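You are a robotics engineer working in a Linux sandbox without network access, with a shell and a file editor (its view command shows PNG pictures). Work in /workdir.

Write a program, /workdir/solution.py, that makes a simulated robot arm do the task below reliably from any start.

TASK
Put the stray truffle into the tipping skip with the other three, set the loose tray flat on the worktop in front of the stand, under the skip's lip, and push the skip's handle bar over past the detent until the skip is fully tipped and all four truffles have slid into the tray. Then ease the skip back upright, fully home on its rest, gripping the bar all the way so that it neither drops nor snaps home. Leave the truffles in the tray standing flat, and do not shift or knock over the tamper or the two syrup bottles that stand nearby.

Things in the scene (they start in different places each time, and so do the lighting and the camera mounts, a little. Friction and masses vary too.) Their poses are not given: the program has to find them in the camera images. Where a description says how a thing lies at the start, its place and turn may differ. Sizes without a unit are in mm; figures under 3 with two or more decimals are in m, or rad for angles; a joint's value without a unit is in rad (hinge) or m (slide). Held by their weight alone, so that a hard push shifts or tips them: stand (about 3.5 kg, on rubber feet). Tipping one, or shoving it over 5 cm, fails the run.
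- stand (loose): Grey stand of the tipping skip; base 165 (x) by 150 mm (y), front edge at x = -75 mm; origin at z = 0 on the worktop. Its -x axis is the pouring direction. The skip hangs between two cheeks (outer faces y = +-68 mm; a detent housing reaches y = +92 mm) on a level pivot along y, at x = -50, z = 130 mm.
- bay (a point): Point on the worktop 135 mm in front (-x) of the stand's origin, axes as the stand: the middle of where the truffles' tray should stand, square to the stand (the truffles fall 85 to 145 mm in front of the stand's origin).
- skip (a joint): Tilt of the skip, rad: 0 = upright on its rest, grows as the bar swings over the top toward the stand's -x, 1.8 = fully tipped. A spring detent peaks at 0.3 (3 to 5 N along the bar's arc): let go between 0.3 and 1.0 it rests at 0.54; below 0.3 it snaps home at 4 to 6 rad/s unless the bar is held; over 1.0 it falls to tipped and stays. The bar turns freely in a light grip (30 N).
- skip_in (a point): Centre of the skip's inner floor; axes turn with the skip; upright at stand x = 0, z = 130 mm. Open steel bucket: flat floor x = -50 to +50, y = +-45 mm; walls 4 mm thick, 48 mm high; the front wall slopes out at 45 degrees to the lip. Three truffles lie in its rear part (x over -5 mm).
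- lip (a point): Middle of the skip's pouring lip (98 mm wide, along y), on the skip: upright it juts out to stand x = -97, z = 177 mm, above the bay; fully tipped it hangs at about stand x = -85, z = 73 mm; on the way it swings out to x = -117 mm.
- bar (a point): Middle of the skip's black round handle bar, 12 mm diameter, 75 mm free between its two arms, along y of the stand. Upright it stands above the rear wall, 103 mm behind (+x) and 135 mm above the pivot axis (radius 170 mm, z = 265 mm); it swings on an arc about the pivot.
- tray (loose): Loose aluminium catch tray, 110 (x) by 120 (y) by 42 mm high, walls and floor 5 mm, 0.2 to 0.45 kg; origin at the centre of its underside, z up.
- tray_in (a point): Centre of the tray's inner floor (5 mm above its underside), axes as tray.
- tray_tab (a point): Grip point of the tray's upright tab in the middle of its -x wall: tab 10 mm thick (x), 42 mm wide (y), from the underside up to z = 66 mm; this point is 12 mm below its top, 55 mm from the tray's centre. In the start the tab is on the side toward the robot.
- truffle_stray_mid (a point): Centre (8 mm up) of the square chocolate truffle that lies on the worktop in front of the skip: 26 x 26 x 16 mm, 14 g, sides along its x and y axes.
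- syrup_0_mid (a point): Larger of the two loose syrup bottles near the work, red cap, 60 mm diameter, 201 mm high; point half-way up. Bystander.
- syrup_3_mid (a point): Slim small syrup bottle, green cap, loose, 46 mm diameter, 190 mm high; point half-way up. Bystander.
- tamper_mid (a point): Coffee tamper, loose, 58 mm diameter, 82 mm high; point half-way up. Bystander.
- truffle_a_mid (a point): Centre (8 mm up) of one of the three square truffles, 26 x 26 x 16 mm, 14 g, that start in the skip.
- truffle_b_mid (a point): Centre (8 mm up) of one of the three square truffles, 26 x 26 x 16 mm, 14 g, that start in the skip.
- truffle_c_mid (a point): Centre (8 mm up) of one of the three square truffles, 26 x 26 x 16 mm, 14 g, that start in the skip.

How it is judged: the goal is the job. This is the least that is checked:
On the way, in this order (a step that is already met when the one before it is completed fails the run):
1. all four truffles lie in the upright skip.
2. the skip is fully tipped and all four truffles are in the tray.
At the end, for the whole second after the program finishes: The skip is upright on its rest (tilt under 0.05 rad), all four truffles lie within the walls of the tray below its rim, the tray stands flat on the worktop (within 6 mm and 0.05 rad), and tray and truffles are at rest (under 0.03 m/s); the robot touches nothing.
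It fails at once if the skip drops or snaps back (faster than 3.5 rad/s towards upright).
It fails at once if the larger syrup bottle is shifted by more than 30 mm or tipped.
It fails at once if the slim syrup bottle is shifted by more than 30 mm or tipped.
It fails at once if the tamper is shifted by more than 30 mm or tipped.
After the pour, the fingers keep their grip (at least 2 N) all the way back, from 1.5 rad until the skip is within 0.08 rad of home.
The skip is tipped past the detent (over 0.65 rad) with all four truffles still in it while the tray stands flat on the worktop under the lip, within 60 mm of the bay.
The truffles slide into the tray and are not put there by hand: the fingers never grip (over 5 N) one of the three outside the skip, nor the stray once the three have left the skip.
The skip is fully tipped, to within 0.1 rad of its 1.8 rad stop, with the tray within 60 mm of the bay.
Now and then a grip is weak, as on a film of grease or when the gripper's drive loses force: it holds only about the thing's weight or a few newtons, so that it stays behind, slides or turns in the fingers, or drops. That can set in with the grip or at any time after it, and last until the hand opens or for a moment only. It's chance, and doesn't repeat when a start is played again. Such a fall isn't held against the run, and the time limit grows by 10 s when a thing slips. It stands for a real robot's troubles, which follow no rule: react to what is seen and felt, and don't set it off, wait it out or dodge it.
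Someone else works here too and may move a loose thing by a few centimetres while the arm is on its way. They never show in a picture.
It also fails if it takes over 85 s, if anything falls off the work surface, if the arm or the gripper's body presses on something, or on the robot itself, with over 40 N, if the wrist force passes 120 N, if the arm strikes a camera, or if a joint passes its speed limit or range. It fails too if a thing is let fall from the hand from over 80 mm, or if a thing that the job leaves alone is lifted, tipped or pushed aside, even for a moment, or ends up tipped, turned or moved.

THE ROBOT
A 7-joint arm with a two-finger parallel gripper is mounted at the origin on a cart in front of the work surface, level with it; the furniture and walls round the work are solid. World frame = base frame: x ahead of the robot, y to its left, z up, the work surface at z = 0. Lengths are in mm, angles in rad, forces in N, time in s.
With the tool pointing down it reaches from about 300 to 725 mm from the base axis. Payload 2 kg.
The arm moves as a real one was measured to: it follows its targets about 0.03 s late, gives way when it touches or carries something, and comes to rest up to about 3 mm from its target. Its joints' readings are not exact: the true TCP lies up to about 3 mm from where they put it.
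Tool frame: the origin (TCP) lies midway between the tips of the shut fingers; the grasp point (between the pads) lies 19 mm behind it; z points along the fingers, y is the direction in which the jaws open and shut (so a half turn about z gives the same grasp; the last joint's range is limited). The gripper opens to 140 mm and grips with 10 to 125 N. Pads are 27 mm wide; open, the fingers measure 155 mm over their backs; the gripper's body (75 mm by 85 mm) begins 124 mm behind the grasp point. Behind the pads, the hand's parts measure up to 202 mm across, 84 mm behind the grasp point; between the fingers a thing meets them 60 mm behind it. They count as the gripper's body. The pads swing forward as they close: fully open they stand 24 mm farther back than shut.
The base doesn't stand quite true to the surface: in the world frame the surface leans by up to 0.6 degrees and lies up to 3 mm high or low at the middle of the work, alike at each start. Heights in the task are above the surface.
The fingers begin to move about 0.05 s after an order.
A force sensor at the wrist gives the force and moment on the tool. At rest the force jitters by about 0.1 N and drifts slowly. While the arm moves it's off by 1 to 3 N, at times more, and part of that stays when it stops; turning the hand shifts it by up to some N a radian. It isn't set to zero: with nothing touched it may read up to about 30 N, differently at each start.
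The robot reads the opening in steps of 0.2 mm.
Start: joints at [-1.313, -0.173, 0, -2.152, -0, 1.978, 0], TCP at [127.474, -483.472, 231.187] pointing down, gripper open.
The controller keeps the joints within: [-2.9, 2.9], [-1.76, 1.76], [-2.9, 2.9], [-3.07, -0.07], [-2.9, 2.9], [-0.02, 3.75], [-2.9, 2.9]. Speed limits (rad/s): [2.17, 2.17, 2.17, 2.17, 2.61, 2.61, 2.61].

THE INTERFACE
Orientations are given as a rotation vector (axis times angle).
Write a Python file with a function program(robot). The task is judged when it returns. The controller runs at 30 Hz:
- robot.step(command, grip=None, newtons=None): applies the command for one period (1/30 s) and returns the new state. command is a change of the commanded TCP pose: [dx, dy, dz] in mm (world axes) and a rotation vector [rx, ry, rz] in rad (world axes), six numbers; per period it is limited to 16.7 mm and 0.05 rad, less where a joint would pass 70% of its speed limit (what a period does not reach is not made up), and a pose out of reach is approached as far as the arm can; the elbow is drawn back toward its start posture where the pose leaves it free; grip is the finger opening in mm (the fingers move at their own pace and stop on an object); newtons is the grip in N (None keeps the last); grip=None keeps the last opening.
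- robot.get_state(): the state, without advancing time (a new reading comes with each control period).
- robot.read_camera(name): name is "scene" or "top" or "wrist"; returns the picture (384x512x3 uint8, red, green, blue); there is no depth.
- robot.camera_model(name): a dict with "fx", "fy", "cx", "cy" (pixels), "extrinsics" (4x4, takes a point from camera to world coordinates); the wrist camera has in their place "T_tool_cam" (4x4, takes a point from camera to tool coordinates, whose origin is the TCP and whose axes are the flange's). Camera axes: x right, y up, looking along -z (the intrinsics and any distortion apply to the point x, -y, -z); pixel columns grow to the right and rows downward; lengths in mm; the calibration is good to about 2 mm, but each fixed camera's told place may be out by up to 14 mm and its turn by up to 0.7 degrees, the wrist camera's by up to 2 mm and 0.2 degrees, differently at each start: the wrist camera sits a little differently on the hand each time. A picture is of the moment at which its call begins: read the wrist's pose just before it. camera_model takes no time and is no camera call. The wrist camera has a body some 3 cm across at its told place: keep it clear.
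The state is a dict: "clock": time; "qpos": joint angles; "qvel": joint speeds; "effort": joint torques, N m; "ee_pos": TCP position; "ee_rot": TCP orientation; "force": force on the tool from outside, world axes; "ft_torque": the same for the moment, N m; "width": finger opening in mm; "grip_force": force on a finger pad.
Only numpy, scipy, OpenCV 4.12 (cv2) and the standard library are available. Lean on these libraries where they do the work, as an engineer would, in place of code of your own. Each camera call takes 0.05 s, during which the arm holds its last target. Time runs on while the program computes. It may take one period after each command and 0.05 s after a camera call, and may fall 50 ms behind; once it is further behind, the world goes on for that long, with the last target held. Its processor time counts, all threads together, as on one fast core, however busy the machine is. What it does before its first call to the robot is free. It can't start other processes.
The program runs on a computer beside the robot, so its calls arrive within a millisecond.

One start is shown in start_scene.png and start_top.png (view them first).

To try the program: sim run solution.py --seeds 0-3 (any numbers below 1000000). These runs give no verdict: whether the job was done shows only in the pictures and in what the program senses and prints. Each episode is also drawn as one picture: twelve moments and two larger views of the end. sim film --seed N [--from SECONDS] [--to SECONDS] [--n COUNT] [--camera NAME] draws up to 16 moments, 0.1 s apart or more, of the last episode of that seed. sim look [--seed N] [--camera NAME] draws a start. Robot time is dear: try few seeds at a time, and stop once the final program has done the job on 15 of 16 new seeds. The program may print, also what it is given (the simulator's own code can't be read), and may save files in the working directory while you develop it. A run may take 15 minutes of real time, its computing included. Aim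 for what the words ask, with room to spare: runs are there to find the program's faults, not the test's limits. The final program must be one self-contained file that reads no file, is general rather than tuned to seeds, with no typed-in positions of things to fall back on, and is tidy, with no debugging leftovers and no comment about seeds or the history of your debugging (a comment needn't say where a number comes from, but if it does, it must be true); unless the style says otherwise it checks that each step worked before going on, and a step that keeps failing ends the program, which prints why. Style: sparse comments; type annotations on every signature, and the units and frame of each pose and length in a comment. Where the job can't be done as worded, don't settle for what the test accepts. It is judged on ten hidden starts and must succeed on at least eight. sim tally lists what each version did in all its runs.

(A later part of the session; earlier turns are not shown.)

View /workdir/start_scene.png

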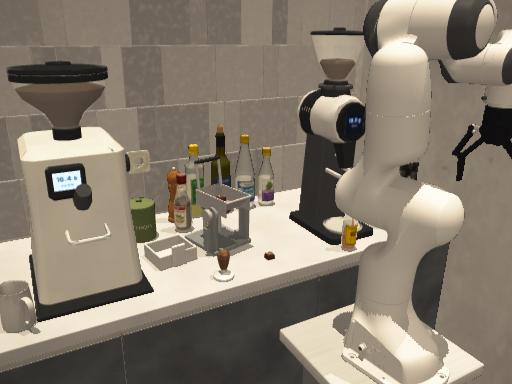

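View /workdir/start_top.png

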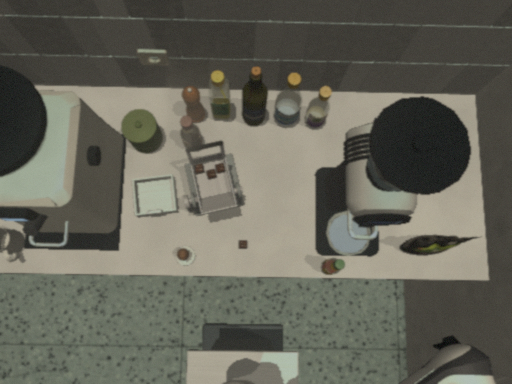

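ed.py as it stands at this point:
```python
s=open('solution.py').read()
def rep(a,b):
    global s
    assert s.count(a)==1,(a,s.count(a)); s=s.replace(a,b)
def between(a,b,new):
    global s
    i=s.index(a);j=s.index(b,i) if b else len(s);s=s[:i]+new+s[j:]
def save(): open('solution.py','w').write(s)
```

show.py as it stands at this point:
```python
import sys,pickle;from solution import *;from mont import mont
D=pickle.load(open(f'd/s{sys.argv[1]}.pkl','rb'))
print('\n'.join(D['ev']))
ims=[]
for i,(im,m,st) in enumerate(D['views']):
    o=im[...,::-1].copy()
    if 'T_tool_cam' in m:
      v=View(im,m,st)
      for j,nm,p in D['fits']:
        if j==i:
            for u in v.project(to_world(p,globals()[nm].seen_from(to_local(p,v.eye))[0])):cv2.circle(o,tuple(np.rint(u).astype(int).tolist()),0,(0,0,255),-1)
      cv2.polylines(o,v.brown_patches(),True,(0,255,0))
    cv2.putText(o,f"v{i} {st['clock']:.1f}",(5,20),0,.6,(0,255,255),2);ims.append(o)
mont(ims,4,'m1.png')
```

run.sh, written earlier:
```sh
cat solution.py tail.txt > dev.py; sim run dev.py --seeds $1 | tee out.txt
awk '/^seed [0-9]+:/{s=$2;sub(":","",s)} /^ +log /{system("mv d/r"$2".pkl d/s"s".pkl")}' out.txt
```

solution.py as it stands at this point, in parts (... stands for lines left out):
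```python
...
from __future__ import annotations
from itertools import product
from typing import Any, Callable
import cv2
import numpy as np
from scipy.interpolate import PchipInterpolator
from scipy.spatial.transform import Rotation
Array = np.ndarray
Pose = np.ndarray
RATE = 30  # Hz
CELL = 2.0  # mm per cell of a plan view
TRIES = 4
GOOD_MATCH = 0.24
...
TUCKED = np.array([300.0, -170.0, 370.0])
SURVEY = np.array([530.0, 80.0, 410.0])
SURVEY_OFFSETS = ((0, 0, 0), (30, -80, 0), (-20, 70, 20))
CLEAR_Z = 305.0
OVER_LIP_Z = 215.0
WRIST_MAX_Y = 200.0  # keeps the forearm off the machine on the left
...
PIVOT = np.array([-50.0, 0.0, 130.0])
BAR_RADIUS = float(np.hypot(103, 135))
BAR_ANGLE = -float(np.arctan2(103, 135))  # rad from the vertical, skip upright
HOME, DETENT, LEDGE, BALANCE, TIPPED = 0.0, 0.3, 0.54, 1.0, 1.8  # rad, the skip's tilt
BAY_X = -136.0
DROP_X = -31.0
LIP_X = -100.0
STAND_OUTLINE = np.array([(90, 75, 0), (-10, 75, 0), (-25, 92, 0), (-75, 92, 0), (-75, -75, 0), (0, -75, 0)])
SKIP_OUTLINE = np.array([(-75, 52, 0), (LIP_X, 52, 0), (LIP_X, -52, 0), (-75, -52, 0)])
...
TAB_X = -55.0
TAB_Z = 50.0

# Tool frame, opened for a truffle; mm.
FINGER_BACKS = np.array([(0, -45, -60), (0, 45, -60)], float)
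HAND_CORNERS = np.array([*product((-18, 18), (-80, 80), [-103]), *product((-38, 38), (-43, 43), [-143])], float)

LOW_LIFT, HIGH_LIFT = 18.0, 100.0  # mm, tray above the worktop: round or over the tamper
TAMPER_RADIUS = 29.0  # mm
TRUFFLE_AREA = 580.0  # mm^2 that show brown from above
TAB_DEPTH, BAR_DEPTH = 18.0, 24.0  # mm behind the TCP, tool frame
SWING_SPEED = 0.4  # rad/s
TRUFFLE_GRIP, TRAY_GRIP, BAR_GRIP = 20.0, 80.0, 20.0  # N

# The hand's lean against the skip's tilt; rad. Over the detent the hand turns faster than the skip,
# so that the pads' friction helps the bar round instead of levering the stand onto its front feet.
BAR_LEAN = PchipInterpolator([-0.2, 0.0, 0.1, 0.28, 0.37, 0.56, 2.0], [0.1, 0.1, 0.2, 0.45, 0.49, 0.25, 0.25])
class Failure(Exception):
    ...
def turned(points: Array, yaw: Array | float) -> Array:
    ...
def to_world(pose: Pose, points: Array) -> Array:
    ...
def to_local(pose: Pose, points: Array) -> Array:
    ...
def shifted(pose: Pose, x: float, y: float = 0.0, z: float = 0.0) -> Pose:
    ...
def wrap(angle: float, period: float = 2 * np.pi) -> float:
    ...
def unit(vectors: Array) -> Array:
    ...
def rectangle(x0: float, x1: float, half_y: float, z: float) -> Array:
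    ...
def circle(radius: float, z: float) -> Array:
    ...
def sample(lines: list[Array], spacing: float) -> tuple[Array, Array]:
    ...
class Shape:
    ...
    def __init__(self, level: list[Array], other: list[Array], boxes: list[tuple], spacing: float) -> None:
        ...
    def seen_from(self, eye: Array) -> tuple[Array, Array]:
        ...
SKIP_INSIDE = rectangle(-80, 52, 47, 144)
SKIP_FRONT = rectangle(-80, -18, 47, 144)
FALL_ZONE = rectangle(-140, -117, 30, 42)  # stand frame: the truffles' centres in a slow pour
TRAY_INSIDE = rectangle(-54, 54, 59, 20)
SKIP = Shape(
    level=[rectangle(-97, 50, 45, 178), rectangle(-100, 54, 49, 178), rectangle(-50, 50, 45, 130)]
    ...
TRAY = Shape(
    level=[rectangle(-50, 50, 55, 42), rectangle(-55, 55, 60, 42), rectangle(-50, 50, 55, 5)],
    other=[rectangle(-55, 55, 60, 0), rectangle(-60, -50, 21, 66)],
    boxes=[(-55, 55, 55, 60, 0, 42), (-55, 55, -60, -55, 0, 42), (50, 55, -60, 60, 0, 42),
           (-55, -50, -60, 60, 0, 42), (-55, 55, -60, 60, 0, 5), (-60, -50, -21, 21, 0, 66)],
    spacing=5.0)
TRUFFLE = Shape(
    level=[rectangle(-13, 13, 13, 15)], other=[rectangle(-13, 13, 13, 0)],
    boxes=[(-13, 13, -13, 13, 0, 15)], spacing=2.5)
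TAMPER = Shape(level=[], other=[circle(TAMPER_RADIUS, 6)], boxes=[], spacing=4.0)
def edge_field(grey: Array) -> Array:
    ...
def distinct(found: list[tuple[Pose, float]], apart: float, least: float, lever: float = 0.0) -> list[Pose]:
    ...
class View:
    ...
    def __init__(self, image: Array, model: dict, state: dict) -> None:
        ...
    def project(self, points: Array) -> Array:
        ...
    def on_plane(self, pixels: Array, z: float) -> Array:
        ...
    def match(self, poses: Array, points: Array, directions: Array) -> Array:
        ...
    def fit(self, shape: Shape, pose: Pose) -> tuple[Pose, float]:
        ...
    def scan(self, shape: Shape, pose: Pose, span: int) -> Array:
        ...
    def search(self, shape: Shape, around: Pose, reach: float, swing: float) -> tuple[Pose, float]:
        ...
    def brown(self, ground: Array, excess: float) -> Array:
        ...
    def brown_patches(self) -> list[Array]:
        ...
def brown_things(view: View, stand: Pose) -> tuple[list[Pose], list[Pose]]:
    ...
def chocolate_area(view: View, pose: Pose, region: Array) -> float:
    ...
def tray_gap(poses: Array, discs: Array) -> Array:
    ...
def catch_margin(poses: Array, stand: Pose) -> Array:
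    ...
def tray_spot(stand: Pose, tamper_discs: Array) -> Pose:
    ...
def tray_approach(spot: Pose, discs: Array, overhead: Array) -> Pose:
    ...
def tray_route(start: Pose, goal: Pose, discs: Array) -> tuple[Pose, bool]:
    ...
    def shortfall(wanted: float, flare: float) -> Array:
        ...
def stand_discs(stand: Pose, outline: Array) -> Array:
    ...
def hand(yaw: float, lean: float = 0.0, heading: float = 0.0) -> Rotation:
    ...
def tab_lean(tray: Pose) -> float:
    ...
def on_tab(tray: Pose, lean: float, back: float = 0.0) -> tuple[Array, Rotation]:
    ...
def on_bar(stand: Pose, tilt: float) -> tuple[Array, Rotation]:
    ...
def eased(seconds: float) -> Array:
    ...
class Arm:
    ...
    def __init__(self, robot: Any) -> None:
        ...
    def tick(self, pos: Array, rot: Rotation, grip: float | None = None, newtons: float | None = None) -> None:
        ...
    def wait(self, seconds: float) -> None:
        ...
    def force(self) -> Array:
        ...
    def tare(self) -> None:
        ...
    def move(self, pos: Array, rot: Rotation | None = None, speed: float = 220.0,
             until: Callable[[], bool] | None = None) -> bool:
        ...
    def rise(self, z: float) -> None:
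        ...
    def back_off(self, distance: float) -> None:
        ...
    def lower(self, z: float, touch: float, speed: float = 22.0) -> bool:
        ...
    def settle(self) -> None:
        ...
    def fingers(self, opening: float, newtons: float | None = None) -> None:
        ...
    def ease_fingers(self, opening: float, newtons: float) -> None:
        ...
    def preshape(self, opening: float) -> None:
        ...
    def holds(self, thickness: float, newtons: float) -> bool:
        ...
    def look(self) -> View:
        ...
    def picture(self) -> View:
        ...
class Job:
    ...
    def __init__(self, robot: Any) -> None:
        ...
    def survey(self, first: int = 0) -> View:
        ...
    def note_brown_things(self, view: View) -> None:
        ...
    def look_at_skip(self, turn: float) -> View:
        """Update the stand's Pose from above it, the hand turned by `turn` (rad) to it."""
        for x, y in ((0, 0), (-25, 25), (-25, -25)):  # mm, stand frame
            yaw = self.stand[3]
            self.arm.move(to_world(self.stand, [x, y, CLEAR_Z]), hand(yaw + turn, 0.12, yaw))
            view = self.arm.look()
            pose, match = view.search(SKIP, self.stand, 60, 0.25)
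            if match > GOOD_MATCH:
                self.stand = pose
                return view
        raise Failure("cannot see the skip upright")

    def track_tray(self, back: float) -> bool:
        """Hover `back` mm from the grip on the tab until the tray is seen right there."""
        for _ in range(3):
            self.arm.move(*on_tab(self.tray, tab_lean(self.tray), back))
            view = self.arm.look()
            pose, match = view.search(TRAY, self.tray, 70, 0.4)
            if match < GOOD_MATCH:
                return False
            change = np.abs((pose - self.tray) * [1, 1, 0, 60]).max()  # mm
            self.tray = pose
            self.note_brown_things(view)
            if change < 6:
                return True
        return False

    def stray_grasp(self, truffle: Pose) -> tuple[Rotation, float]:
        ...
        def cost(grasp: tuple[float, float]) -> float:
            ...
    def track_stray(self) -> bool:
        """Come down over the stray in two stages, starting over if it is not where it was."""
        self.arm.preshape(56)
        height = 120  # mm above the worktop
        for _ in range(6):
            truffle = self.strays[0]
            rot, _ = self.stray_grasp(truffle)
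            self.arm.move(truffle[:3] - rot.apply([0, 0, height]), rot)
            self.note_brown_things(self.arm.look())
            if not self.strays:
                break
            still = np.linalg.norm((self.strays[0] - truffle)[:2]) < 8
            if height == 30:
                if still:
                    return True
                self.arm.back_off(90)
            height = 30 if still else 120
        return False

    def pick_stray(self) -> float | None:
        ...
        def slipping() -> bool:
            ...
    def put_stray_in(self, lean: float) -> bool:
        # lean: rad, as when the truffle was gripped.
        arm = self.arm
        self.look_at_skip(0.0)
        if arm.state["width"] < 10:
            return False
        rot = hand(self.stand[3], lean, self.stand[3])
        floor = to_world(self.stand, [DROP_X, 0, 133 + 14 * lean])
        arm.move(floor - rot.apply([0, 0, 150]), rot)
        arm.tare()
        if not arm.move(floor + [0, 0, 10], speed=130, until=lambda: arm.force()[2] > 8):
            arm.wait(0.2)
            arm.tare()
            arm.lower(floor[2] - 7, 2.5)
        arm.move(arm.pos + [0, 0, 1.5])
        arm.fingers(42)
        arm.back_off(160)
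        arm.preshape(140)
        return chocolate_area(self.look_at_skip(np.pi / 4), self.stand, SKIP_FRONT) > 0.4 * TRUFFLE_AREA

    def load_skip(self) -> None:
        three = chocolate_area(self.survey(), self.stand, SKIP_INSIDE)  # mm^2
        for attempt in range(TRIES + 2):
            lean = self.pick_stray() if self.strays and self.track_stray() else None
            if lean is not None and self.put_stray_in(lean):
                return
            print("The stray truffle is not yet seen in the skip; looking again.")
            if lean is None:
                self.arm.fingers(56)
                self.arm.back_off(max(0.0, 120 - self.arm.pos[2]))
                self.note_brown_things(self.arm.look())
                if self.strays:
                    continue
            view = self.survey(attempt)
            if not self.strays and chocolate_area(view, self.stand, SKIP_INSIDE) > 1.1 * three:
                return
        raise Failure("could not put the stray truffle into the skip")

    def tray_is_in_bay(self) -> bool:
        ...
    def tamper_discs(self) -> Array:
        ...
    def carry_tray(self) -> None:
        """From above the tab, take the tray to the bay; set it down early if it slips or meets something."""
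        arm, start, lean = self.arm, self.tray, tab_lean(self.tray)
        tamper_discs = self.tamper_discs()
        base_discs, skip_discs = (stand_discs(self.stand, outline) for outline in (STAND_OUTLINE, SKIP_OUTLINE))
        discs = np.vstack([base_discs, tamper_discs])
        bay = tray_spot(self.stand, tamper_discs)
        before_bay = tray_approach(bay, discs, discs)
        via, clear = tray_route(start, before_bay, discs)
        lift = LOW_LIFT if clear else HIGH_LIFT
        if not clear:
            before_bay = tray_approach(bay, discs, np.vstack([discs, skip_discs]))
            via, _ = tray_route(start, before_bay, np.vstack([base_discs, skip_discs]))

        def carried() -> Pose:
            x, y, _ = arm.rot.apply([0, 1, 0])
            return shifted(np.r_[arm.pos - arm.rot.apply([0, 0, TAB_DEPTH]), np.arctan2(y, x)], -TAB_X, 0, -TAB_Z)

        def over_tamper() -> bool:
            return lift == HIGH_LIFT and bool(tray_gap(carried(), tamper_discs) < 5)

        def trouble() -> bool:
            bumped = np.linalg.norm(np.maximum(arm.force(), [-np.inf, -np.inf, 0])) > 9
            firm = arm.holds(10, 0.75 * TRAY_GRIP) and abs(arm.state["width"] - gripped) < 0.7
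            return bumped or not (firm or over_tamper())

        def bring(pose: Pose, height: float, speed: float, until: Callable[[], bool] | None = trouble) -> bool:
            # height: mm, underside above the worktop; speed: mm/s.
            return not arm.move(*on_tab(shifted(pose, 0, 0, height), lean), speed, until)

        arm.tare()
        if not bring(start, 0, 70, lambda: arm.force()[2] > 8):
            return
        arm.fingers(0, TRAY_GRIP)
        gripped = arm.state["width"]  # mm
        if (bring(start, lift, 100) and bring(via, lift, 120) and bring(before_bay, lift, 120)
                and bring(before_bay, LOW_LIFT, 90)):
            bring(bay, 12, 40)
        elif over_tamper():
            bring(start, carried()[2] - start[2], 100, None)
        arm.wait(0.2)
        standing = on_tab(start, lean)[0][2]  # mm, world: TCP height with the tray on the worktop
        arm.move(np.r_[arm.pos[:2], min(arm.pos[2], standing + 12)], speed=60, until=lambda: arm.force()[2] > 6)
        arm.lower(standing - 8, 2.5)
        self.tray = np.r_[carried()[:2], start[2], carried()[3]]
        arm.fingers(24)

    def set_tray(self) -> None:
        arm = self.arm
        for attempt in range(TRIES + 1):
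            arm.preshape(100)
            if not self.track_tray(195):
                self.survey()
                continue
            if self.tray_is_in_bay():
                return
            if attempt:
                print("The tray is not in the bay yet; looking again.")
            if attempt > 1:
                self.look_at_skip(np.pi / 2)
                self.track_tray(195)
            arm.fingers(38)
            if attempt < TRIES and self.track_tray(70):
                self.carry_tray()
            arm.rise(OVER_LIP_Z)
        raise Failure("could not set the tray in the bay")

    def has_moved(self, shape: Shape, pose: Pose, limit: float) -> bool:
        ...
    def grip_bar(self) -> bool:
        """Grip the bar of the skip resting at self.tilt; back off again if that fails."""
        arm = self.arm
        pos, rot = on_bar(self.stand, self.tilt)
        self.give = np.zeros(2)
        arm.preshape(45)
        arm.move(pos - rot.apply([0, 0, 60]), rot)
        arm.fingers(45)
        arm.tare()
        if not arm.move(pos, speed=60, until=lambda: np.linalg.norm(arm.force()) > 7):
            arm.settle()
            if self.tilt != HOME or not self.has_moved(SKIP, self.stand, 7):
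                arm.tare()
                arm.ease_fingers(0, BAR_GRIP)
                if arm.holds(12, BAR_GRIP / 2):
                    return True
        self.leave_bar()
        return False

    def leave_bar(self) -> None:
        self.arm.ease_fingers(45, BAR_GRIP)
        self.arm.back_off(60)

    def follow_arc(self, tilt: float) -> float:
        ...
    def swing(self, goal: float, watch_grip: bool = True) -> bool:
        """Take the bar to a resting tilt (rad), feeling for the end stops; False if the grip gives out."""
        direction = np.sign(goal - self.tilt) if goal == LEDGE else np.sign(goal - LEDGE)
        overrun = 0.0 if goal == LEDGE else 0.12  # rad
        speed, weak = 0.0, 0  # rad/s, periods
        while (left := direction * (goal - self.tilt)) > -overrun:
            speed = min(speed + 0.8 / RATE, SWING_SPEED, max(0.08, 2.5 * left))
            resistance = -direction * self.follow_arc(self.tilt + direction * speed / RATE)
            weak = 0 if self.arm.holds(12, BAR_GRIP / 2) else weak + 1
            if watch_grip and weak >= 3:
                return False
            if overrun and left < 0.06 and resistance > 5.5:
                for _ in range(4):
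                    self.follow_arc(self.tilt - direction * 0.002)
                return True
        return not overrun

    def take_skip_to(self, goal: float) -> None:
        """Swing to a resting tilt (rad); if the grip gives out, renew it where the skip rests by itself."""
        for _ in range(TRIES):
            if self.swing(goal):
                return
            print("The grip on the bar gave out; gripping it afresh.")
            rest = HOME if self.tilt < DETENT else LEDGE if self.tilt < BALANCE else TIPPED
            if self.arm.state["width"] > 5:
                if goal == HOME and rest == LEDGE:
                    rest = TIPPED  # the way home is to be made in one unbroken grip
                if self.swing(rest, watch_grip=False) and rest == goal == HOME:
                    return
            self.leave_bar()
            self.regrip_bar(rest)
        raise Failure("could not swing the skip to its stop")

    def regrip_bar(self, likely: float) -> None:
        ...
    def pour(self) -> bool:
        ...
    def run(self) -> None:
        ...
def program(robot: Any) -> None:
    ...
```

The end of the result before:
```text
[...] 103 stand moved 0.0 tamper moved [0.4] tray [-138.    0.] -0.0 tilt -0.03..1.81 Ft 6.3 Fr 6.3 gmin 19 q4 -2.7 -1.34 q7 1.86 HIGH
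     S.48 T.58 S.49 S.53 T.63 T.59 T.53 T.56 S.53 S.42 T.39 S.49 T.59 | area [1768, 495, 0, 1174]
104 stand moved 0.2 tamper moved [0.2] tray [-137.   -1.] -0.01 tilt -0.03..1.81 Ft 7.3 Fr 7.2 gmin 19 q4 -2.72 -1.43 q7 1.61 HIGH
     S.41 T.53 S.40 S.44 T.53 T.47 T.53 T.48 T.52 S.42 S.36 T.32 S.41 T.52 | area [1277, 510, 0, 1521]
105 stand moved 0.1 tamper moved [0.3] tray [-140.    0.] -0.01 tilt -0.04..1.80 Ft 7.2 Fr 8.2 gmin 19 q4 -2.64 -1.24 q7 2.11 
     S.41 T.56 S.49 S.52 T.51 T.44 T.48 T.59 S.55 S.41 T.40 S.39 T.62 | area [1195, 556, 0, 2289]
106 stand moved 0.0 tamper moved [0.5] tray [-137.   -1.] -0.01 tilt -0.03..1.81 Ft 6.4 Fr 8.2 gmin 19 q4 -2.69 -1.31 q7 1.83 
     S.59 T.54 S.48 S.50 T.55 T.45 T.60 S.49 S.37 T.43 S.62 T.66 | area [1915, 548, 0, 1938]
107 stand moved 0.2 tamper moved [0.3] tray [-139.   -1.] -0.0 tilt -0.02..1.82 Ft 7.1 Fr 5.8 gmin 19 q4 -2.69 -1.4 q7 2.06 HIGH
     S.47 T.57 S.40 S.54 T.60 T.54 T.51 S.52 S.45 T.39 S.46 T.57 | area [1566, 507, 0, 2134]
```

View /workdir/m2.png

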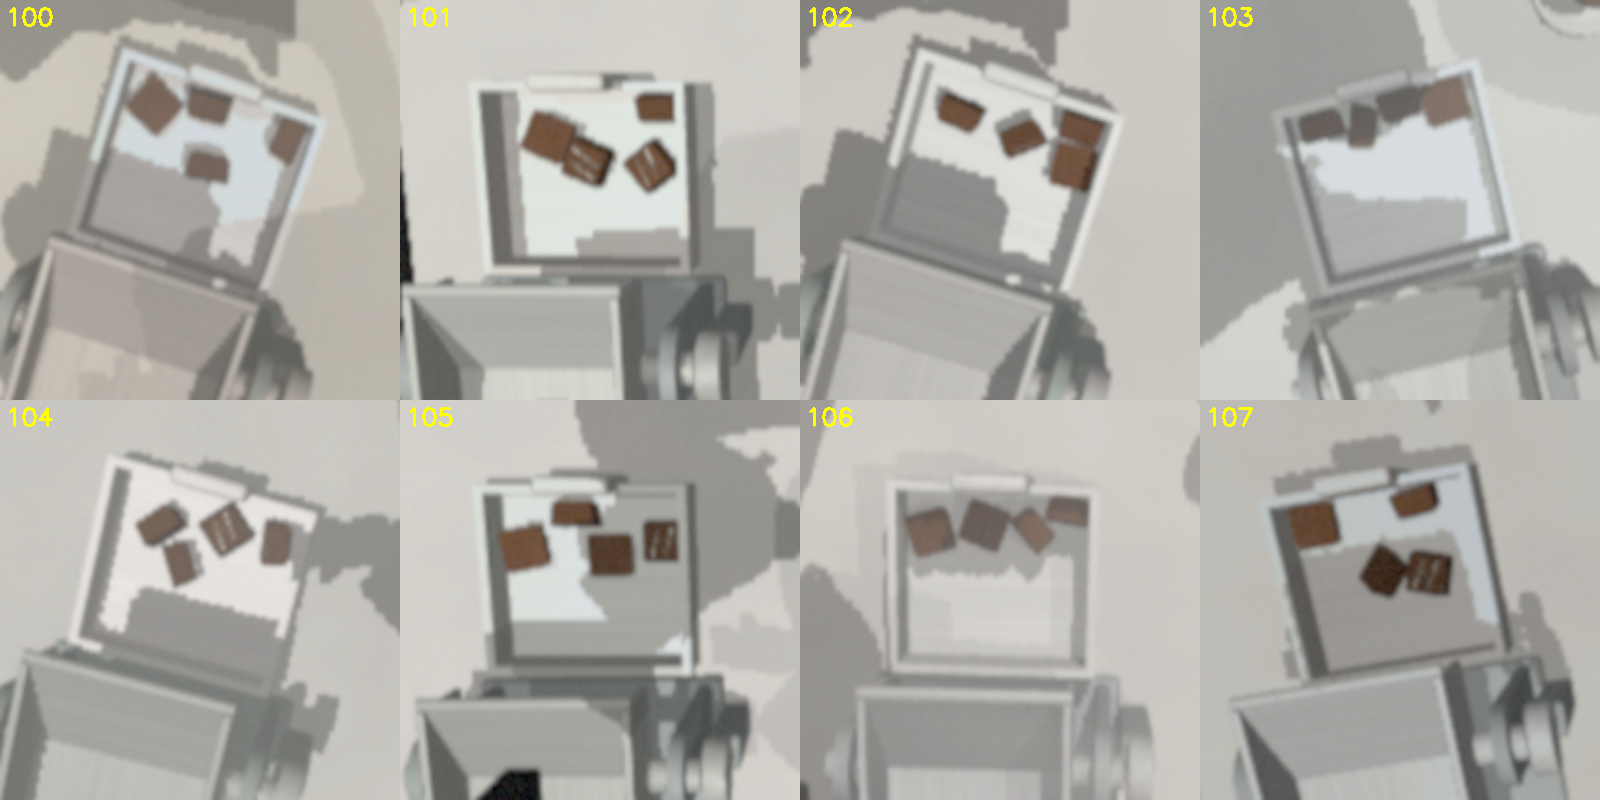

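```bash
cd /workdir; python3 - <<'E'
from ed import *
import ed
rep('''            self.note_brown_things(self.arm.look())
            if not self.strays:
                break
''','''            view = self.arm.look()
            self.note_brown_things(view)
            # Haze on the lens can wash out the colour and leave the outline.
            self.strays = self.strays or distinct([view.fit(TRUFFLE, truffle)], 0, 0.32)
            if not self.strays:
                break
''')
rep("        three = chocolate_area(self.survey(), self.stand, SKIP_INSIDE)  # mm^2\n","        self.survey()\n")
rep('''            view = self.survey(attempt)
            if not self.strays and chocolate_area(view, self.stand, SKIP_INSIDE) > 1.1 * three:
                return
''','''            self.survey(attempt + 1)
            if not self.strays:
                view = self.look_at_skip(np.pi / 4 * (attempt % 2))
                if chocolate_area(view, self.stand, SKIP_INSIDE) > 3.45 * TRUFFLE_AREA:
                    return
''')
rep("lambda: arm.force()[2] > 8):\n            return\n        arm.fingers(0, TRAY","lambda: arm.force()[2] > 8) or self.has_moved(TRAY, start, 7):\n            return\n        arm.fingers(0, TRAY")
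ed.s=ed.s.replace("preshape(45)","preshape(OPENING)").replace("fingers(45","fingers(OPENING").replace("(56)","(OPENING)")
rep("TAMPER_RADIUS = 29.0  # mm\n","TAMPER_RADIUS = 29.0  # mm\nOPENING = 56.0  # mm between the fingers round a truffle or the bar\n")
rep("The grip on the bar gave out; gripping it afresh.","The bar is not following the hand; gripping it afresh.")
rep("False if the grip gives out.","False if grip or stop is not felt.")
save()
E
cat > inj.txt <<'E'
_h=Arm.holds;_fa=Job.follow_arc;_lb=Job.leave_bar;_S=dict(weak=False,todo=[(1,.2),(1,.8),(-1,1.2)])
def _f(s,t):
    if _S['todo'] and not _S['weak']:
        d,x=_S['todo'][0]
        if d*s.tilt<d*x<=d*t:_S['weak']=True;_S['todo'].pop(0)
    return _fa(s,t)
def _l(s):_S['weak']=False;_lb(s)
Job.follow_arc=_f;Job.leave_bar=_l;Arm.holds=lambda s,a,b:_h(s,a,b) and not _S['weak']
E
sed 's/tail.txt/tail.txt inj.txt/' run.sh > runi.sh; bash runi.sh 52; python3 summ.py 52; python3 show.py 52 | grep -vE 'brown' | tail -42; cat solution.py; awk 'length>120' solution.py
```

```text
seed 52: ran (79.46 s, 1.06 s of it while the program computed)
  peaks (forces smoothed over 0.04 s; joint_speed as a share of its limit): {'wrist_N': 7.58, 'joint_speed': 0.64}
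  printed:
    The bar is not following the hand; gripping it afresh.
    The bar is not following the hand; gripping it afresh.
    The bar is not following the hand; gripping it afresh.
    Done: the truffles are in the tray and the skip is home.
    log 30615876
seed 52 drawn, picture: /workdir/pics/film_24_52.png
1 run
52 stand moved 0.2 tamper moved [0.1, 134.2] tray [-137.   -4.] 0.0 tilt -0.03..1.82 Ft 6.5 Fr 7.3 gmin 19 q4 -2.77 -1.49 q7 2.22 HIGH
     S.58 T.62 S.39 S.58 T.60 T.54 T.49 T.64 S.54 S.42 S.40 T.42 S.61 T.51 | area [588, 0, 1980]
 18.0 fingers (38, 38.1, 0.0, ([0.13, 0.18, 0.1 ]))
 19.0 search v6 TRAY [478.49 286.11   0.    -0.21] 0.54
 19.0 tray_route (([500.86, 101.17,   0.  ,   0.31]), False)
 19.0 tray_route (([410.89, 189.19,   0.  ,   0.05]), True)
 20.3 search v7 TRAY [479.09 286.31   0.    -0.21] 0.49
 20.3 has_moved False
 20.6 fingers (0, 7.5, 80.4, ([-0.74, -0.09,  1.95]))
 27.3 lower (True, ([427.49,  49.53,  33.35]), ([-0.85, -0.46,  2.77]))
 27.6 fingers (24, 23.9, 0.0, ([-0.2 ,  0.13, -0.38]))
 29.6 search v8 TRAY [480.65  62.12   0.     0.31] 0.64
 31.4 search v9 SKIP [610.01 106.84   0.     0.31] 0.54
 32.2 fingers (56.0, 56.0, 0.0, ([-0.64,  0.07,  0.74]))
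 33.4 search v10 SKIP [611.21 107.04   0.     0.31] 0.42
 33.4 has_moved False
 34.9 fingers (0, 10.7, 19.4, ([1.57, 0.37, 0.44]))
 35.7 swing ((0.54,), False, np.float64(0.2266666666666667))
 37.7 swing ((0.0,), True, np.float64(-0.025556314303776015))
 38.9 fingers (56.0, 56.0, 0.0, ([-0.24, -0.03,  0.02]))
 40.0 fingers (56.0, 56.0, 0.0, ([-0.08,  0.21, -0.32]))
 41.2 search v11 SKIP [611.21 107.04   0.     0.31] 0.40
 41.2 has_moved False
 42.7 fingers (0, 10.7, 19.4, ([1.61, 0.48, 0.36]))
 45.0 swing ((0.54,), True, np.float64(0.5426469036541748))
 45.0 search v12 TRAY [480.85  61.92   0.     0.31] 0.42
 45.0 has_moved False
 46.0 swing ((1.8,), False, np.float64(0.8359802369875078))
 47.6 swing ((0.54,), True, np.float64(0.5391820873820564))
 48.8 fingers (56.0, 56.0, 0.0, ([ 0.03, -0.06,  0.13]))
 49.9 fingers (56.0, 56.0, 0.0, ([-0.05, -0.18,  0.07]))
 52.6 fingers (0, 10.7, 19.4, ([0.65, 0.15, 1.75]))
 56.9 swing ((1.8,), True, np.float64(1.8079802369875073))
 59.5 swing ((0.0,), False, np.float64(1.1679802369875036))
 62.3 swing ((1.8,), True, np.float64(1.8055860947945355))
 63.5 fingers (56.0, 56.0, 0.0, ([0.17, 0.12, 0.19]))
 64.6 fingers (56.0, 56.0, 0.0, ([0.04, 0.  , 0.06]))
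 67.3 fingers (0, 10.7, 19.4, ([2.24, 0.18, 0.77]))
 73.1 swing ((0.0,), True, np.float64(-0.022704015407254946))
 74.4 fingers (56.0, 56.0, 0.0, ([-0.01, -0.02, -0.1 ]))
 77.9 search v13 SKIP [609.64 105.36   0.     0.31] 0.61
 77.9 search v13 TRAY [480.26  59.36   0.     0.31] 0.51
 77.9 chocolate_area 0.0
 77.9 chocolate_area 1980.3176470588235
"""Load the tipping skip, set the tray under its lip, pour, and ease the skip home.

Units: mm, rad, N, s. Frames: world (robot base) unless a comment names another.
A Pose is [x, y, z (mm), yaw (rad)] of a thing's own frame in the world frame.
"""
from __future__ import annotations

from itertools import product
from typing import Any, Callable

import cv2
import numpy as np
from scipy.interpolate import PchipInterpolator
from scipy.spatial.transform import Rotation

Array = np.ndarray
Pose = np.ndarray

RATE = 30  # Hz
CELL = 2.0  # mm per cell of a plan view
TRIES = 4
GOOD_MATCH = 0.24

# TCP stations; mm, world.
TUCKED = np.array([300.0, -170.0, 370.0])
SURVEY = np.array([530.0, 80.0, 410.0])
SURVEY_OFFSETS = ((0, 0, 0), (30, -80, 0), (-20, 70, 20))
CLEAR_Z = 305.0
OVER_LIP_Z = 215.0
WRIST_MAX_Y = 200.0  # keeps the forearm off the machine on the left

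# Stand frame; mm.
PIVOT = np.array([-50.0, 0.0, 130.0])
BAR_RADIUS = float(np.hypot(103, 135))
BAR_ANGLE = -float(np.arctan2(103, 135))  # rad from the vertical, skip upright
HOME, DETENT, LEDGE, BALANCE, TIPPED = 0.0, 0.3, 0.54, 1.0, 1.8  # rad, the skip's tilt
BAY_X = -136.0
DROP_X = -31.0
LIP_X = -100.0
STAND_OUTLINE = np.array([(90, 75, 0), (-10, 75, 0), (-25, 92, 0), (-75, 92, 0), (-75, -75, 0), (0, -75, 0)])
SKIP_OUTLINE = np.array([(-75, 52, 0), (LIP_X, 52, 0), (LIP_X, -52, 0), (-75, -52, 0)])

# Tray frame; mm.
TAB_X = -55.0
TAB_Z = 50.0

# Tool frame, opened for a truffle; mm.
FINGER_BACKS = np.array([(0, -45, -60), (0, 45, -60)], float)
HAND_CORNERS = np.array([*product((-18, 18), (-80, 80), [-103]), *product((-38, 38), (-43, 43), [-143])], float)

LOW_LIFT, HIGH_LIFT = 18.0, 100.0  # mm, tray above the worktop: round or over the tamper
TAMPER_RADIUS = 29.0  # mm
OPENING = 56.0  # mm between the fingers round a truffle or the bar
TRUFFLE_AREA = 580.0  # mm^2 that show brown from above
TAB_DEPTH, BAR_DEPTH = 18.0, 24.0  # mm behind the TCP, tool frame
SWING_SPEED = 0.4  # rad/s
TRUFFLE_GRIP, TRAY_GRIP, BAR_GRIP = 20.0, 80.0, 20.0  # N

# The hand's lean against the skip's tilt; rad. Over the detent the hand turns faster than the skip,
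# so that the pads' friction helps the bar round instead of levering the stand onto its front feet.
BAR_LEAN = PchipInterpolator([-0.2, 0.0, 0.1, 0.28, 0.37, 0.56, 2.0], [0.1, 0.1, 0.2, 0.45, 0.49, 0.25, 0.25])


class Failure(Exception):
    """A step that cannot be completed."""


# ---------------------------------------------------------------- geometry

def turned(points: Array, yaw: Array | float) -> Array:
    # points: (..., 3) mm, any frame; turned by yaw (rad) about its z.
    x, y, z = np.moveaxis(np.asarray(points, float), -1, 0)
    c, s = np.cos(yaw), np.sin(yaw)
    return np.stack(np.broadcast_arrays(c * x - s * y, s * x + c * y, z), -1)


def to_world(pose: Pose, points: Array) -> Array:
    # points: mm, the thing's frame -> mm, world.
    return turned(points, pose[..., 3]) + pose[..., :3]


def to_local(pose: Pose, points: Array) -> Array:
    # points: mm, world -> mm, the thing's frame.
    return turned(points - pose[..., :3], -pose[..., 3])


def shifted(pose: Pose, x: float, y: float = 0.0, z: float = 0.0) -> Pose:
    # x, y, z: mm, the thing's frame.
    return np.r_[to_world(pose, [x, y, z]), pose[3]]


def wrap(angle: float, period: float = 2 * np.pi) -> float:
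    return (angle + period / 2) % period - period / 2


def unit(vectors: Array) -> Array:
    return vectors / (np.linalg.norm(vectors, axis=-1, keepdims=True) + 1e-9)


def rectangle(x0: float, x1: float, half_y: float, z: float) -> Array:
    # Closed level outline; mm, the thing's frame.
    return np.array([(x0, -half_y, z), (x1, -half_y, z), (x1, half_y, z), (x0, half_y, z), (x0, -half_y, z)], float)


def circle(radius: float, z: float) -> Array:
    # Closed level outline; mm, the thing's frame.
    return turned([radius, 0, z], np.linspace(0, 2 * np.pi, 49))


def sample(lines: list[Array], spacing: float) -> tuple[Array, Array]:
    # Points every `spacing` mm along polylines, and their directions; frame as given.
    points, directions = [], []
    for line in lines:
        line = np.asarray(line, float)
        for a, b in zip(line, line[1:]):
            n = max(1, round(np.linalg.norm(b - a) / spacing))
            points.append(a + np.outer((np.arange(n) + 0.5) / n, b - a))
            directions.append(np.tile(unit(b - a), (n, 1)))
    return np.vstack(points), np.vstack(directions)


class Shape:
    """Edges of a thing and the boxes that can hide them; mm, the thing's frame."""

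    def __init__(self, level: list[Array], other: list[Array], boxes: list[tuple], spacing: float) -> None:
        self.levels: dict[float, list[Array]] = {}
        for line in level:
            self.levels.setdefault(line[0, 2], []).extend(np.sort(ends, 0) for ends in zip(line, line[1:]))
        self.points, self.directions = sample(level + other, spacing)
        self.boxes = np.array(boxes, float).reshape(-1, 3, 2) + [0.3, -0.3]

    def seen_from(self, eye: Array) -> tuple[Array, Array]:
        # eye: mm, the thing's frame.
        start = self.points[:, None, :, None]
        t = (self.boxes - start) / (eye[:, None] - start + 1e-9)
        hidden = (np.maximum(t.min(3).max(2), 0) < t.max(3).min(2)).any(1)
        return self.points[~hidden], self.directions[~hidden]


# mm; the upright skip in the stand's frame, the others in their own.
SKIP_INSIDE = rectangle(-80, 52, 47, 144)
SKIP_FRONT = rectangle(-80, -18, 47, 144)
FALL_ZONE = rectangle(-140, -117, 30, 42)  # stand frame: the truffles' centres in a slow pour
TRAY_INSIDE = rectangle(-54, 54, 59, 20)
SKIP = Shape(
    level=[rectangle(-97, 50, 45, 178), rectangle(-100, 54, 49, 178), rectangle(-50, 50, 45, 130)]
    + [np.array([(x, -37, 265), (x, 37, 265)]) for x in (47, 59)],
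    other=[np.array([(-50, y, 130), (-97, y, 177)]) for y in (-45, 45)],
    boxes=[(-75, 54, 45, 49, 126, 178), (-75, 54, -49, -45, 126, 178), (50, 54, -49, 49, 126, 178)],
    spacing=5.0)
TRAY = Shape(
    level=[rectangle(-50, 50, 55, 42), rectangle(-55, 55, 60, 42), rectangle(-50, 50, 55, 5)],
    other=[rectangle(-55, 55, 60, 0), rectangle(-60, -50, 21, 66)],
    boxes=[(-55, 55, 55, 60, 0, 42), (-55, 55, -60, -55, 0, 42), (50, 55, -60, 60, 0, 42),
           (-55, -50, -60, 60, 0, 42), (-55, 55, -60, 60, 0, 5), (-60, -50, -21, 21, 0, 66)],
    spacing=5.0)
TRUFFLE = Shape(
    level=[rectangle(-13, 13, 13, 15)], other=[rectangle(-13, 13, 13, 0)],
    boxes=[(-13, 13, -13, 13, 0, 15)], spacing=2.5)
TAMPER = Shape(level=[], other=[circle(TAMPER_RADIUS, 6)], boxes=[], spacing=4.0)


# ---------------------------------------------------------------- vision

def edge_field(grey: Array) -> Array:
    """Image gradients, scaled to about unit length on edges, in light and shadow alike."""
    gx, gy = (cv2.patchNaNs(cv2.Scharr(grey, cv2.CV_32F, *d, scale=1 / 32), 0) for d in ((1, 0), (0, 1)))
    scale = cv2.dilate(cv2.magnitude(gx, gy), np.ones((3, 3))) + 0.8
    return cv2.merge([gx / scale, gy / scale])


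def distinct(found: list[tuple[Pose, float]], apart: float, least: float, lever: float = 0.0) -> list[Pose]:
    """The Poses scoring over `least`, best first, at least `apart` mm apart; yaw counts on a `lever` (mm)."""
    kept: list[Pose] = []
    for pose, score in sorted(found, key=lambda item: -item[1]):
        if score > least and all(np.abs((pose - other) * [1, 1, 0, lever]).max() > apart for other in kept):
            kept.append(pose)
    return kept


class View:
    """One wrist picture with its camera's place (mm, world) and axes."""

    def __init__(self, image: Array, model: dict, state: dict) -> None:
        tool = Rotation.from_rotvec(state["ee_rot"]).as_matrix()
        mount = np.asarray(model["T_tool_cam"])
        self.eye = state["ee_pos"] + tool @ mount[:3, 3]
        intrinsics = np.array([[model["fx"], 0, model["cx"]], [0, model["fy"], model["cy"]], [0, 0, 1]])
        self.matrix = intrinsics @ (tool @ mount[:3, :3] * [1, -1, -1]).T
        self.image = cv2.GaussianBlur(image.astype(np.float32), (0, 0), 0.6)
        self.grey = self.image.mean(2)
        self.edges = edge_field(self.grey)

    def project(self, points: Array) -> Array:
        # points: mm, world -> pixels.
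        p = (points - self.eye) @ self.matrix.T
        return p[..., :2] / p[..., 2:]

    def on_plane(self, pixels: Array, z: float) -> Array:
        # pixels -> mm, world, on the level plane at height z (mm).
        rays = np.insert(np.asarray(pixels, float), 2, 1, axis=-1) @ np.linalg.inv(self.matrix).T
        return self.eye + rays * (z - self.eye[2]) / rays[..., 2:]

    def match(self, poses: Array, points: Array, directions: Array) -> Array:
        """How well (0 to 1) edges (mm, the thing's frame) match the picture at each of some nearby Poses."""
        middle = poses.mean(0)
        along = unit(self.project(to_world(middle, points + directions)) - self.project(to_world(middle, points)))
        pixels = self.project(to_world(poses[:, None], points)).astype(np.float32)
        g = cv2.remap(self.edges, pixels, None, cv2.INTER_CUBIC)
        across = np.abs(g[..., 0] * along[:, 1] - g[..., 1] * along[:, 0])
        askew = np.abs(g[..., 0] * along[:, 0] + g[..., 1] * along[:, 1])
        return (np.maximum(across - askew, 0) ** 2).mean(1)

    def fit(self, shape: Shape, pose: Pose) -> tuple[Pose, float]:
        """Refine a Pose that is good to a few mm; also return its match."""
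        points, directions = shape.seen_from(to_local(pose, self.eye))
        radius = np.ptp(points[:, 0]) / 2  # mm
        wide = np.array(list(product(range(-3, 4), range(-3, 4), [0], range(-2, 3)))) / [1, 1, 1, radius]
        near = np.array(list(product(range(-1, 2), range(-1, 2), [0], range(-1, 2)))) / [1, 1, 1, radius]
        for steps in (1.7 * wide, near, 0.6 * near, 0.4 * near, 0.2 * near):
            scores = self.match(pose + steps, points, directions)
            pose = pose + steps[scores.argmax()]
        return pose, float(scores.max())

    def scan(self, shape: Shape, pose: Pose, span: int) -> Array:
        """Match of the level edges for shifts of up to `span` plan cells along the Pose's own x and y."""
        pad, n = 54, 2 * span + 1  # cells
        axes = turned(np.eye(3)[:2] * CELL, pose[3])
        response = np.zeros((n, n), np.float32)
        for z, edges in shape.levels.items():
            corner = to_world(pose, [-(span + pad) * CELL, -(span + pad) * CELL, z])
            plan = cv2.warpPerspective(self.grey, self.matrix @ np.column_stack([*axes, corner - self.eye]),
                                       (n + 2 * pad,) * 2, flags=cv2.INTER_LINEAR | cv2.WARP_INVERSE_MAP,
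                                       borderValue=np.nan)
            g = np.abs(edge_field(plan))
            lead = g[..., 1] - g[..., 0]
            sums = np.cumsum(np.maximum(lead, 0) ** 2, 1), np.cumsum(np.minimum(lead, 0) ** 2, 0)
            for ends in edges:
                (i0, j0), (i1, j1) = np.rint(ends[:, :2] / CELL).astype(int) + pad
                total = sums[int(i0 == i1)]
                response += total[j1:j1 + n, i1:i1 + n] - total[j0:j0 + n, i0:i0 + n]
        return response

    def search(self, shape: Shape, around: Pose, reach: float, swing: float) -> tuple[Pose, float]:
        """Best Pose, and its match, within `reach` (mm) and `swing` (rad) of `around`."""
        span = int(reach / CELL)
        peaks = []
        for turn in np.arange(-swing, swing + 0.01, 0.05):
            pose = around + [0, 0, 0, turn]
            response = self.scan(shape, pose, span)
            for _ in range(3):
                _, value, _, (i, j) = cv2.minMaxLoc(response)
                peaks.append((shifted(pose, (i - span) * CELL, (j - span) * CELL), value))
                cv2.circle(response, (i, j), 3, 0, -1)
        starts = distinct(peaks, 5, -1, 70)[:4]
        return max((self.fit(shape, pose) for pose in starts), key=lambda found: found[1])

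    def brown(self, ground: Array, excess: float) -> Array:
< truncated lines 313-592 >
...     self.stand = pose
                return view
        raise Failure("cannot see the skip upright")

    def track_tray(self, back: float) -> bool:
        """Hover `back` mm from the grip on the tab until the tray is seen right there."""
        for _ in range(3):
            self.arm.move(*on_tab(self.tray, tab_lean(self.tray), back))
            view = self.arm.look()
            pose, match = view.search(TRAY, self.tray, 70, 0.4)
            if match < GOOD_MATCH:
                return False
            change = np.abs((pose - self.tray) * [1, 1, 0, 60]).max()  # mm
            self.tray = pose
            self.note_brown_things(view)
            if change < 6:
                return True
        return False

    def stray_grasp(self, truffle: Pose) -> tuple[Rotation, float]:
        """Tool orientation (world) square to the truffle and clear of its neighbours, and its lean (rad)."""
        nearest = self.stand[3] + wrap(truffle[3] - self.stand[3], np.pi / 2)

        def cost(grasp: tuple[float, float]) -> float:
            yaw, lean = grasp
            rot = hand(yaw, lean, yaw)
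            backs = truffle[:3] + rot.apply(FINGER_BACKS)
            gaps = [np.linalg.norm(backs[:, :2] - disc[:2], axis=1).min() - disc[3] for disc in self.tamper_discs()]
            gaps.append(tray_gap(self.tray, np.c_[backs, [0, 0]]))
            x, y, _ = to_local(self.stand, truffle[:3] + rot.apply(HAND_CORNERS)).T
            gaps.append(np.maximum(LIP_X - x, np.abs(y) - 92).min())
            return abs(yaw - self.stand[3]) + 3 * lean + 0.2 * sum(max(0.0, 20 - gap) for gap in gaps)

        yaw, lean = min(product((nearest, nearest - np.pi / 2, nearest + np.pi / 2), (0.0, 0.2, 0.4)), key=cost)
        return hand(yaw, lean, yaw), lean

    def track_stray(self) -> bool:
        """Come down over the stray in two stages, starting over if it is not where it was."""
        self.arm.preshape(OPENING)
        height = 120  # mm above the worktop
        for _ in range(6):
            truffle = self.strays[0]
            rot, _ = self.stray_grasp(truffle)
            self.arm.move(truffle[:3] - rot.apply([0, 0, height]), rot)
            view = self.arm.look()
            self.note_brown_things(view)
            # Haze on the lens can wash out the colour and leave the outline.
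            self.strays = self.strays or distinct([view.fit(TRUFFLE, truffle)], 0, 0.32)
            if not self.strays:
                break
            still = np.linalg.norm((self.strays[0] - truffle)[:2]) < 8
            if height == 30:
                if still:
                    return True
                self.arm.back_off(90)
            height = 30 if still else 120
        return False

    def pick_stray(self) -> float | None:
        """Grip the stray and lift it above the lip; return the tool's lean (rad), or None if it is not held."""
        arm, truffle = self.arm, self.strays[0]
        rot, lean = self.stray_grasp(truffle)
        arm.tare()
        if (arm.move(truffle[:3] + [0, 0, 9 + 14 * lean], rot, 45, lambda: arm.force()[2] > 8)
                or not arm.lower(truffle[2] - 14, 4)):
            return None
        low = np.r_[arm.pos[:2], arm.state["ee_pos"][2] + 5]  # mm, world; the tips swing down as they shut
        arm.move(low)
        arm.fingers(0, TRUFFLE_GRIP)

        def slipping() -> bool:
            return not arm.holds(26, TRUFFLE_GRIP / 2)

        if slipping():
            return None
        if not arm.move(low - rot.apply([0, 0, OVER_LIP_Z]), until=slipping):
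            return lean
        if arm.holds(26, 0.0):
            arm.wait(0.2)
            arm.move(low + [0, 0, 3], speed=120, until=lambda: arm.force()[2] > 8)
        return None

    def put_stray_in(self, lean: float) -> bool:
        # lean: rad, as when the truffle was gripped.
        arm = self.arm
        self.look_at_skip(0.0)
        if arm.state["width"] < 10:
            return False
        rot = hand(self.stand[3], lean, self.stand[3])
        floor = to_world(self.stand, [DROP_X, 0, 133 + 14 * lean])
        arm.move(floor - rot.apply([0, 0, 150]), rot)
        arm.tare()
        if not arm.move(floor + [0, 0, 10], speed=130, until=lambda: arm.force()[2] > 8):
            arm.wait(0.2)
            arm.tare()
            arm.lower(floor[2] - 7, 2.5)
        arm.move(arm.pos + [0, 0, 1.5])
        arm.fingers(42)
        arm.back_off(160)
        arm.preshape(140)
        return chocolate_area(self.look_at_skip(np.pi / 4), self.stand, SKIP_FRONT) > 0.4 * TRUFFLE_AREA

    def load_skip(self) -> None:
        self.survey()
        for attempt in range(TRIES + 2):
            lean = self.pick_stray() if self.strays and self.track_stray() else None
            if lean is not None and self.put_stray_in(lean):
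                return
            print("The stray truffle is not yet seen in the skip; looking again.")
            if lean is None:
                self.arm.fingers(OPENING)
                self.arm.back_off(max(0.0, 120 - self.arm.pos[2]))
                self.note_brown_things(self.arm.look())
                if self.strays:
                    continue
            self.survey(attempt + 1)
            if not self.strays:
                view = self.look_at_skip(np.pi / 4 * (attempt % 2))
                if chocolate_area(view, self.stand, SKIP_INSIDE) > 3.45 * TRUFFLE_AREA:
                    return
        raise Failure("could not put the stray truffle into the skip")

    def tray_is_in_bay(self) -> bool:
        best = catch_margin(tray_spot(self.stand, self.tamper_discs()), self.stand)  # mm
        return bool(catch_margin(self.tray, self.stand) > 0.8 * best - 2)

    def tamper_discs(self) -> Array:
        # Rows of [x, y, z, radius]; mm, world.
        return np.array([np.r_[tamper[:3], TAMPER_RADIUS] for tamper in self.tampers])

    def carry_tray(self) -> None:
        """From above the tab, take the tray to the bay; set it down early if it slips or meets something."""
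        arm, start, lean = self.arm, self.tray, tab_lean(self.tray)
        tamper_discs = self.tamper_discs()
        base_discs, skip_discs = (stand_discs(self.stand, outline) for outline in (STAND_OUTLINE, SKIP_OUTLINE))
        discs = np.vstack([base_discs, tamper_discs])
        bay = tray_spot(self.stand, tamper_discs)
        before_bay = tray_approach(bay, discs, discs)
        via, clear = tray_route(start, before_bay, discs)
        lift = LOW_LIFT if clear else HIGH_LIFT
        if not clear:
            before_bay = tray_approach(bay, discs, np.vstack([discs, skip_discs]))
            via, _ = tray_route(start, before_bay, np.vstack([base_discs, skip_discs]))

        def carried() -> Pose:
            x, y, _ = arm.rot.apply([0, 1, 0])
            return shifted(np.r_[arm.pos - arm.rot.apply([0, 0, TAB_DEPTH]), np.arctan2(y, x)], -TAB_X, 0, -TAB_Z)

        def over_tamper() -> bool:
            return lift == HIGH_LIFT and bool(tray_gap(carried(), tamper_discs) < 5)

        def trouble() -> bool:
            bumped = np.linalg.norm(np.maximum(arm.force(), [-np.inf, -np.inf, 0])) > 9
            firm = arm.holds(10, 0.75 * TRAY_GRIP) and abs(arm.state["width"] - gripped) < 0.7
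            return bumped or not (firm or over_tamper())

        def bring(pose: Pose, height: float, speed: float, until: Callable[[], bool] | None = trouble) -> bool:
            # height: mm, underside above the worktop; speed: mm/s.
            return not arm.move(*on_tab(shifted(pose, 0, 0, height), lean), speed, until)

        arm.tare()
        if not bring(start, 0, 70, lambda: arm.force()[2] > 8) or self.has_moved(TRAY, start, 7):
            return
        arm.fingers(0, TRAY_GRIP)
        gripped = arm.state["width"]  # mm
        if (bring(start, lift, 100) and bring(via, lift, 120) and bring(before_bay, lift, 120)
                and bring(before_bay, LOW_LIFT, 90)):
            bring(bay, 12, 40)
        elif over_tamper():
            bring(start, carried()[2] - start[2], 100, None)
        arm.wait(0.2)
        standing = on_tab(start, lean)[0][2]  # mm, world: TCP height with the tray on the worktop
        arm.move(np.r_[arm.pos[:2], min(arm.pos[2], standing + 12)], speed=60, until=lambda: arm.force()[2] > 6)
        arm.lower(standing - 8, 2.5)
        self.tray = np.r_[carried()[:2], start[2], carried()[3]]
        arm.fingers(24)

    def set_tray(self) -> None:
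        arm = self.arm
        for attempt in range(TRIES + 1):
            arm.preshape(100)
            if not self.track_tray(195):
                self.survey()
                continue
            if self.tray_is_in_bay():
                return
            if attempt:
                print("The tray is not in the bay yet; looking again.")
            if attempt > 1:
                self.look_at_skip(np.pi / 2)
                self.track_tray(195)
            arm.fingers(38)
            if attempt < TRIES and self.track_tray(70):
                self.carry_tray()
            arm.rise(OVER_LIP_Z)
        raise Failure("could not set the tray in the bay")

    def has_moved(self, shape: Shape, pose: Pose, limit: float) -> bool:
        """Whether a partly hidden thing is clearly seen more than `limit` mm from its Pose."""
        view = self.arm.picture()
        seen, match = view.search(shape, pose, 60, 0.25)
        return bool(np.linalg.norm((seen - pose)[:2]) > limit and match > max(0.18, 1.4 * view.fit(shape, pose)[1]))

    def grip_bar(self) -> bool:
        """Grip the bar of the skip resting at self.tilt; back off again if that fails."""
        arm = self.arm
        pos, rot = on_bar(self.stand, self.tilt)
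        self.give = np.zeros(2)
        arm.preshape(OPENING)
        arm.move(pos - rot.apply([0, 0, 60]), rot)
        arm.fingers(OPENING)
        arm.tare()
        if not arm.move(pos, speed=60, until=lambda: np.linalg.norm(arm.force()) > 7):
            arm.settle()
            if self.tilt != HOME or not self.has_moved(SKIP, self.stand, 7):
                arm.tare()
                arm.ease_fingers(0, BAR_GRIP)
                if arm.holds(12, BAR_GRIP / 2):
                    return True
        self.leave_bar()
        return False

    def leave_bar(self) -> None:
        self.arm.ease_fingers(OPENING, BAR_GRIP)
        self.arm.back_off(60)

    def follow_arc(self, tilt: float) -> float:
        """One period on the bar's arc at `tilt` (rad); return the bar's push (N) toward tipped."""
        self.tilt = tilt
        pos, rot = on_bar(self.stand, tilt)
        angle = tilt + BAR_ANGLE
        across = turned([(-np.sin(angle), 0, np.cos(angle)), (0, 1, 0)], self.stand[3])
        push = across @ self.arm.force()
        # Yielding to small forces would let the turning bar roll out along the pads.
        self.give = np.clip(self.give + 0.05 * (push - np.clip(push, -7, 7)), -4, 4)
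        self.arm.tick(pos + self.give @ across, rot)
        if np.linalg.norm(self.arm.force()) > 25:
            raise Failure("the skip is jammed")
        return float(np.cross(*across) @ self.arm.force())

    def swing(self, goal: float, watch_grip: bool = True) -> bool:
        """Take the bar to a resting tilt (rad), feeling for the end stops; False if grip or stop is not felt."""
        direction = np.sign(goal - self.tilt) if goal == LEDGE else np.sign(goal - LEDGE)
        overrun = 0.0 if goal == LEDGE else 0.12  # rad
        speed, weak = 0.0, 0  # rad/s, periods
        while (left := direction * (goal - self.tilt)) > -overrun:
            speed = min(speed + 0.8 / RATE, SWING_SPEED, max(0.08, 2.5 * left))
            resistance = -direction * self.follow_arc(self.tilt + direction * speed / RATE)
            weak = 0 if self.arm.holds(12, BAR_GRIP / 2) else weak + 1
            if watch_grip and weak >= 3:
                return False
            if overrun and left < 0.06 and resistance > 5.5:
                for _ in range(4):
                    self.follow_arc(self.tilt - direction * 0.002)
                return True
        return not overrun

    def take_skip_to(self, goal: float) -> None:
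        """Swing to a resting tilt (rad); if the grip gives out, renew it where the skip rests by itself."""
        for _ in range(TRIES):
            if self.swing(goal):
                return
            print("The bar is not following the hand; gripping it afresh.")
            rest = HOME if self.tilt < DETENT else LEDGE if self.tilt < BALANCE else TIPPED
            if self.arm.state["width"] > 5:
                if goal == HOME and rest == LEDGE:
                    rest = TIPPED  # the way home is to be made in one unbroken grip
                if self.swing(rest, watch_grip=False) and rest == goal == HOME:
                    return
            self.leave_bar()
            self.regrip_bar(rest)
        raise Failure("could not swing the skip to its stop")

    def regrip_bar(self, likely: float) -> None:
        # likely: rad, the tilt at which the skip should be resting.
        for rest in [likely] + sorted((HOME, LEDGE, TIPPED), key=lambda tilt: abs(tilt - likely)):
            if abs(rest - self.tilt) > 0.15:
                self.arm.rise(CLEAR_Z + 30)
                self.arm.move(np.r_[on_bar(self.stand, rest)[0][:2], self.arm.pos[2]])
            self.tilt = rest
            if self.grip_bar():
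                return
        raise Failure("lost the bar")

    def pour(self) -> bool:
        """Tip the skip and ease it home; False if the pour had to be put off."""
        self.arm.preshape(140)
        self.look_at_skip(np.pi / 2)
        self.tilt = HOME
        if not (self.tray_is_in_bay() and self.grip_bar()):
            return False
        self.take_skip_to(LEDGE)
        past_detent = np.linalg.norm(self.arm.force()) < 7
        ready = bool(past_detent) and not self.has_moved(TRAY, self.tray, 12)
        if ready:
            self.take_skip_to(TIPPED)
            self.arm.wait(0.8)
        self.take_skip_to(HOME)
        self.leave_bar()
        return ready

    def run(self) -> None:
        self.arm.move(TUCKED, hand(-0.6), 190)
        self.load_skip()
        for _ in range(TRIES):
            self.set_tray()
            poured = self.pour()
            view = self.survey()
            if poured and chocolate_area(view, self.stand, SKIP_INSIDE) < 0.3 * TRUFFLE_AREA:
                break
            print("The skip is not emptied yet; starting over from the tray.")
        else:
            raise Failure("could not empty the skip")
        spilt = [stray for stray in self.strays if np.abs(to_local(self.tray, stray[:3])[:2]).max() > 62]
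        if spilt or chocolate_area(view, self.tray, TRAY_INSIDE) < 1.5 * TRUFFLE_AREA:
            raise Failure("not all the truffles landed in the tray")


def program(robot: Any) -> None:
    cv2.setNumThreads(1)
    try:
        Job(robot).run()
        print("Done: the truffles are in the tray and the skip is home.")
    except Failure as failure:
        print(f"Stopped: {failure}.")
```

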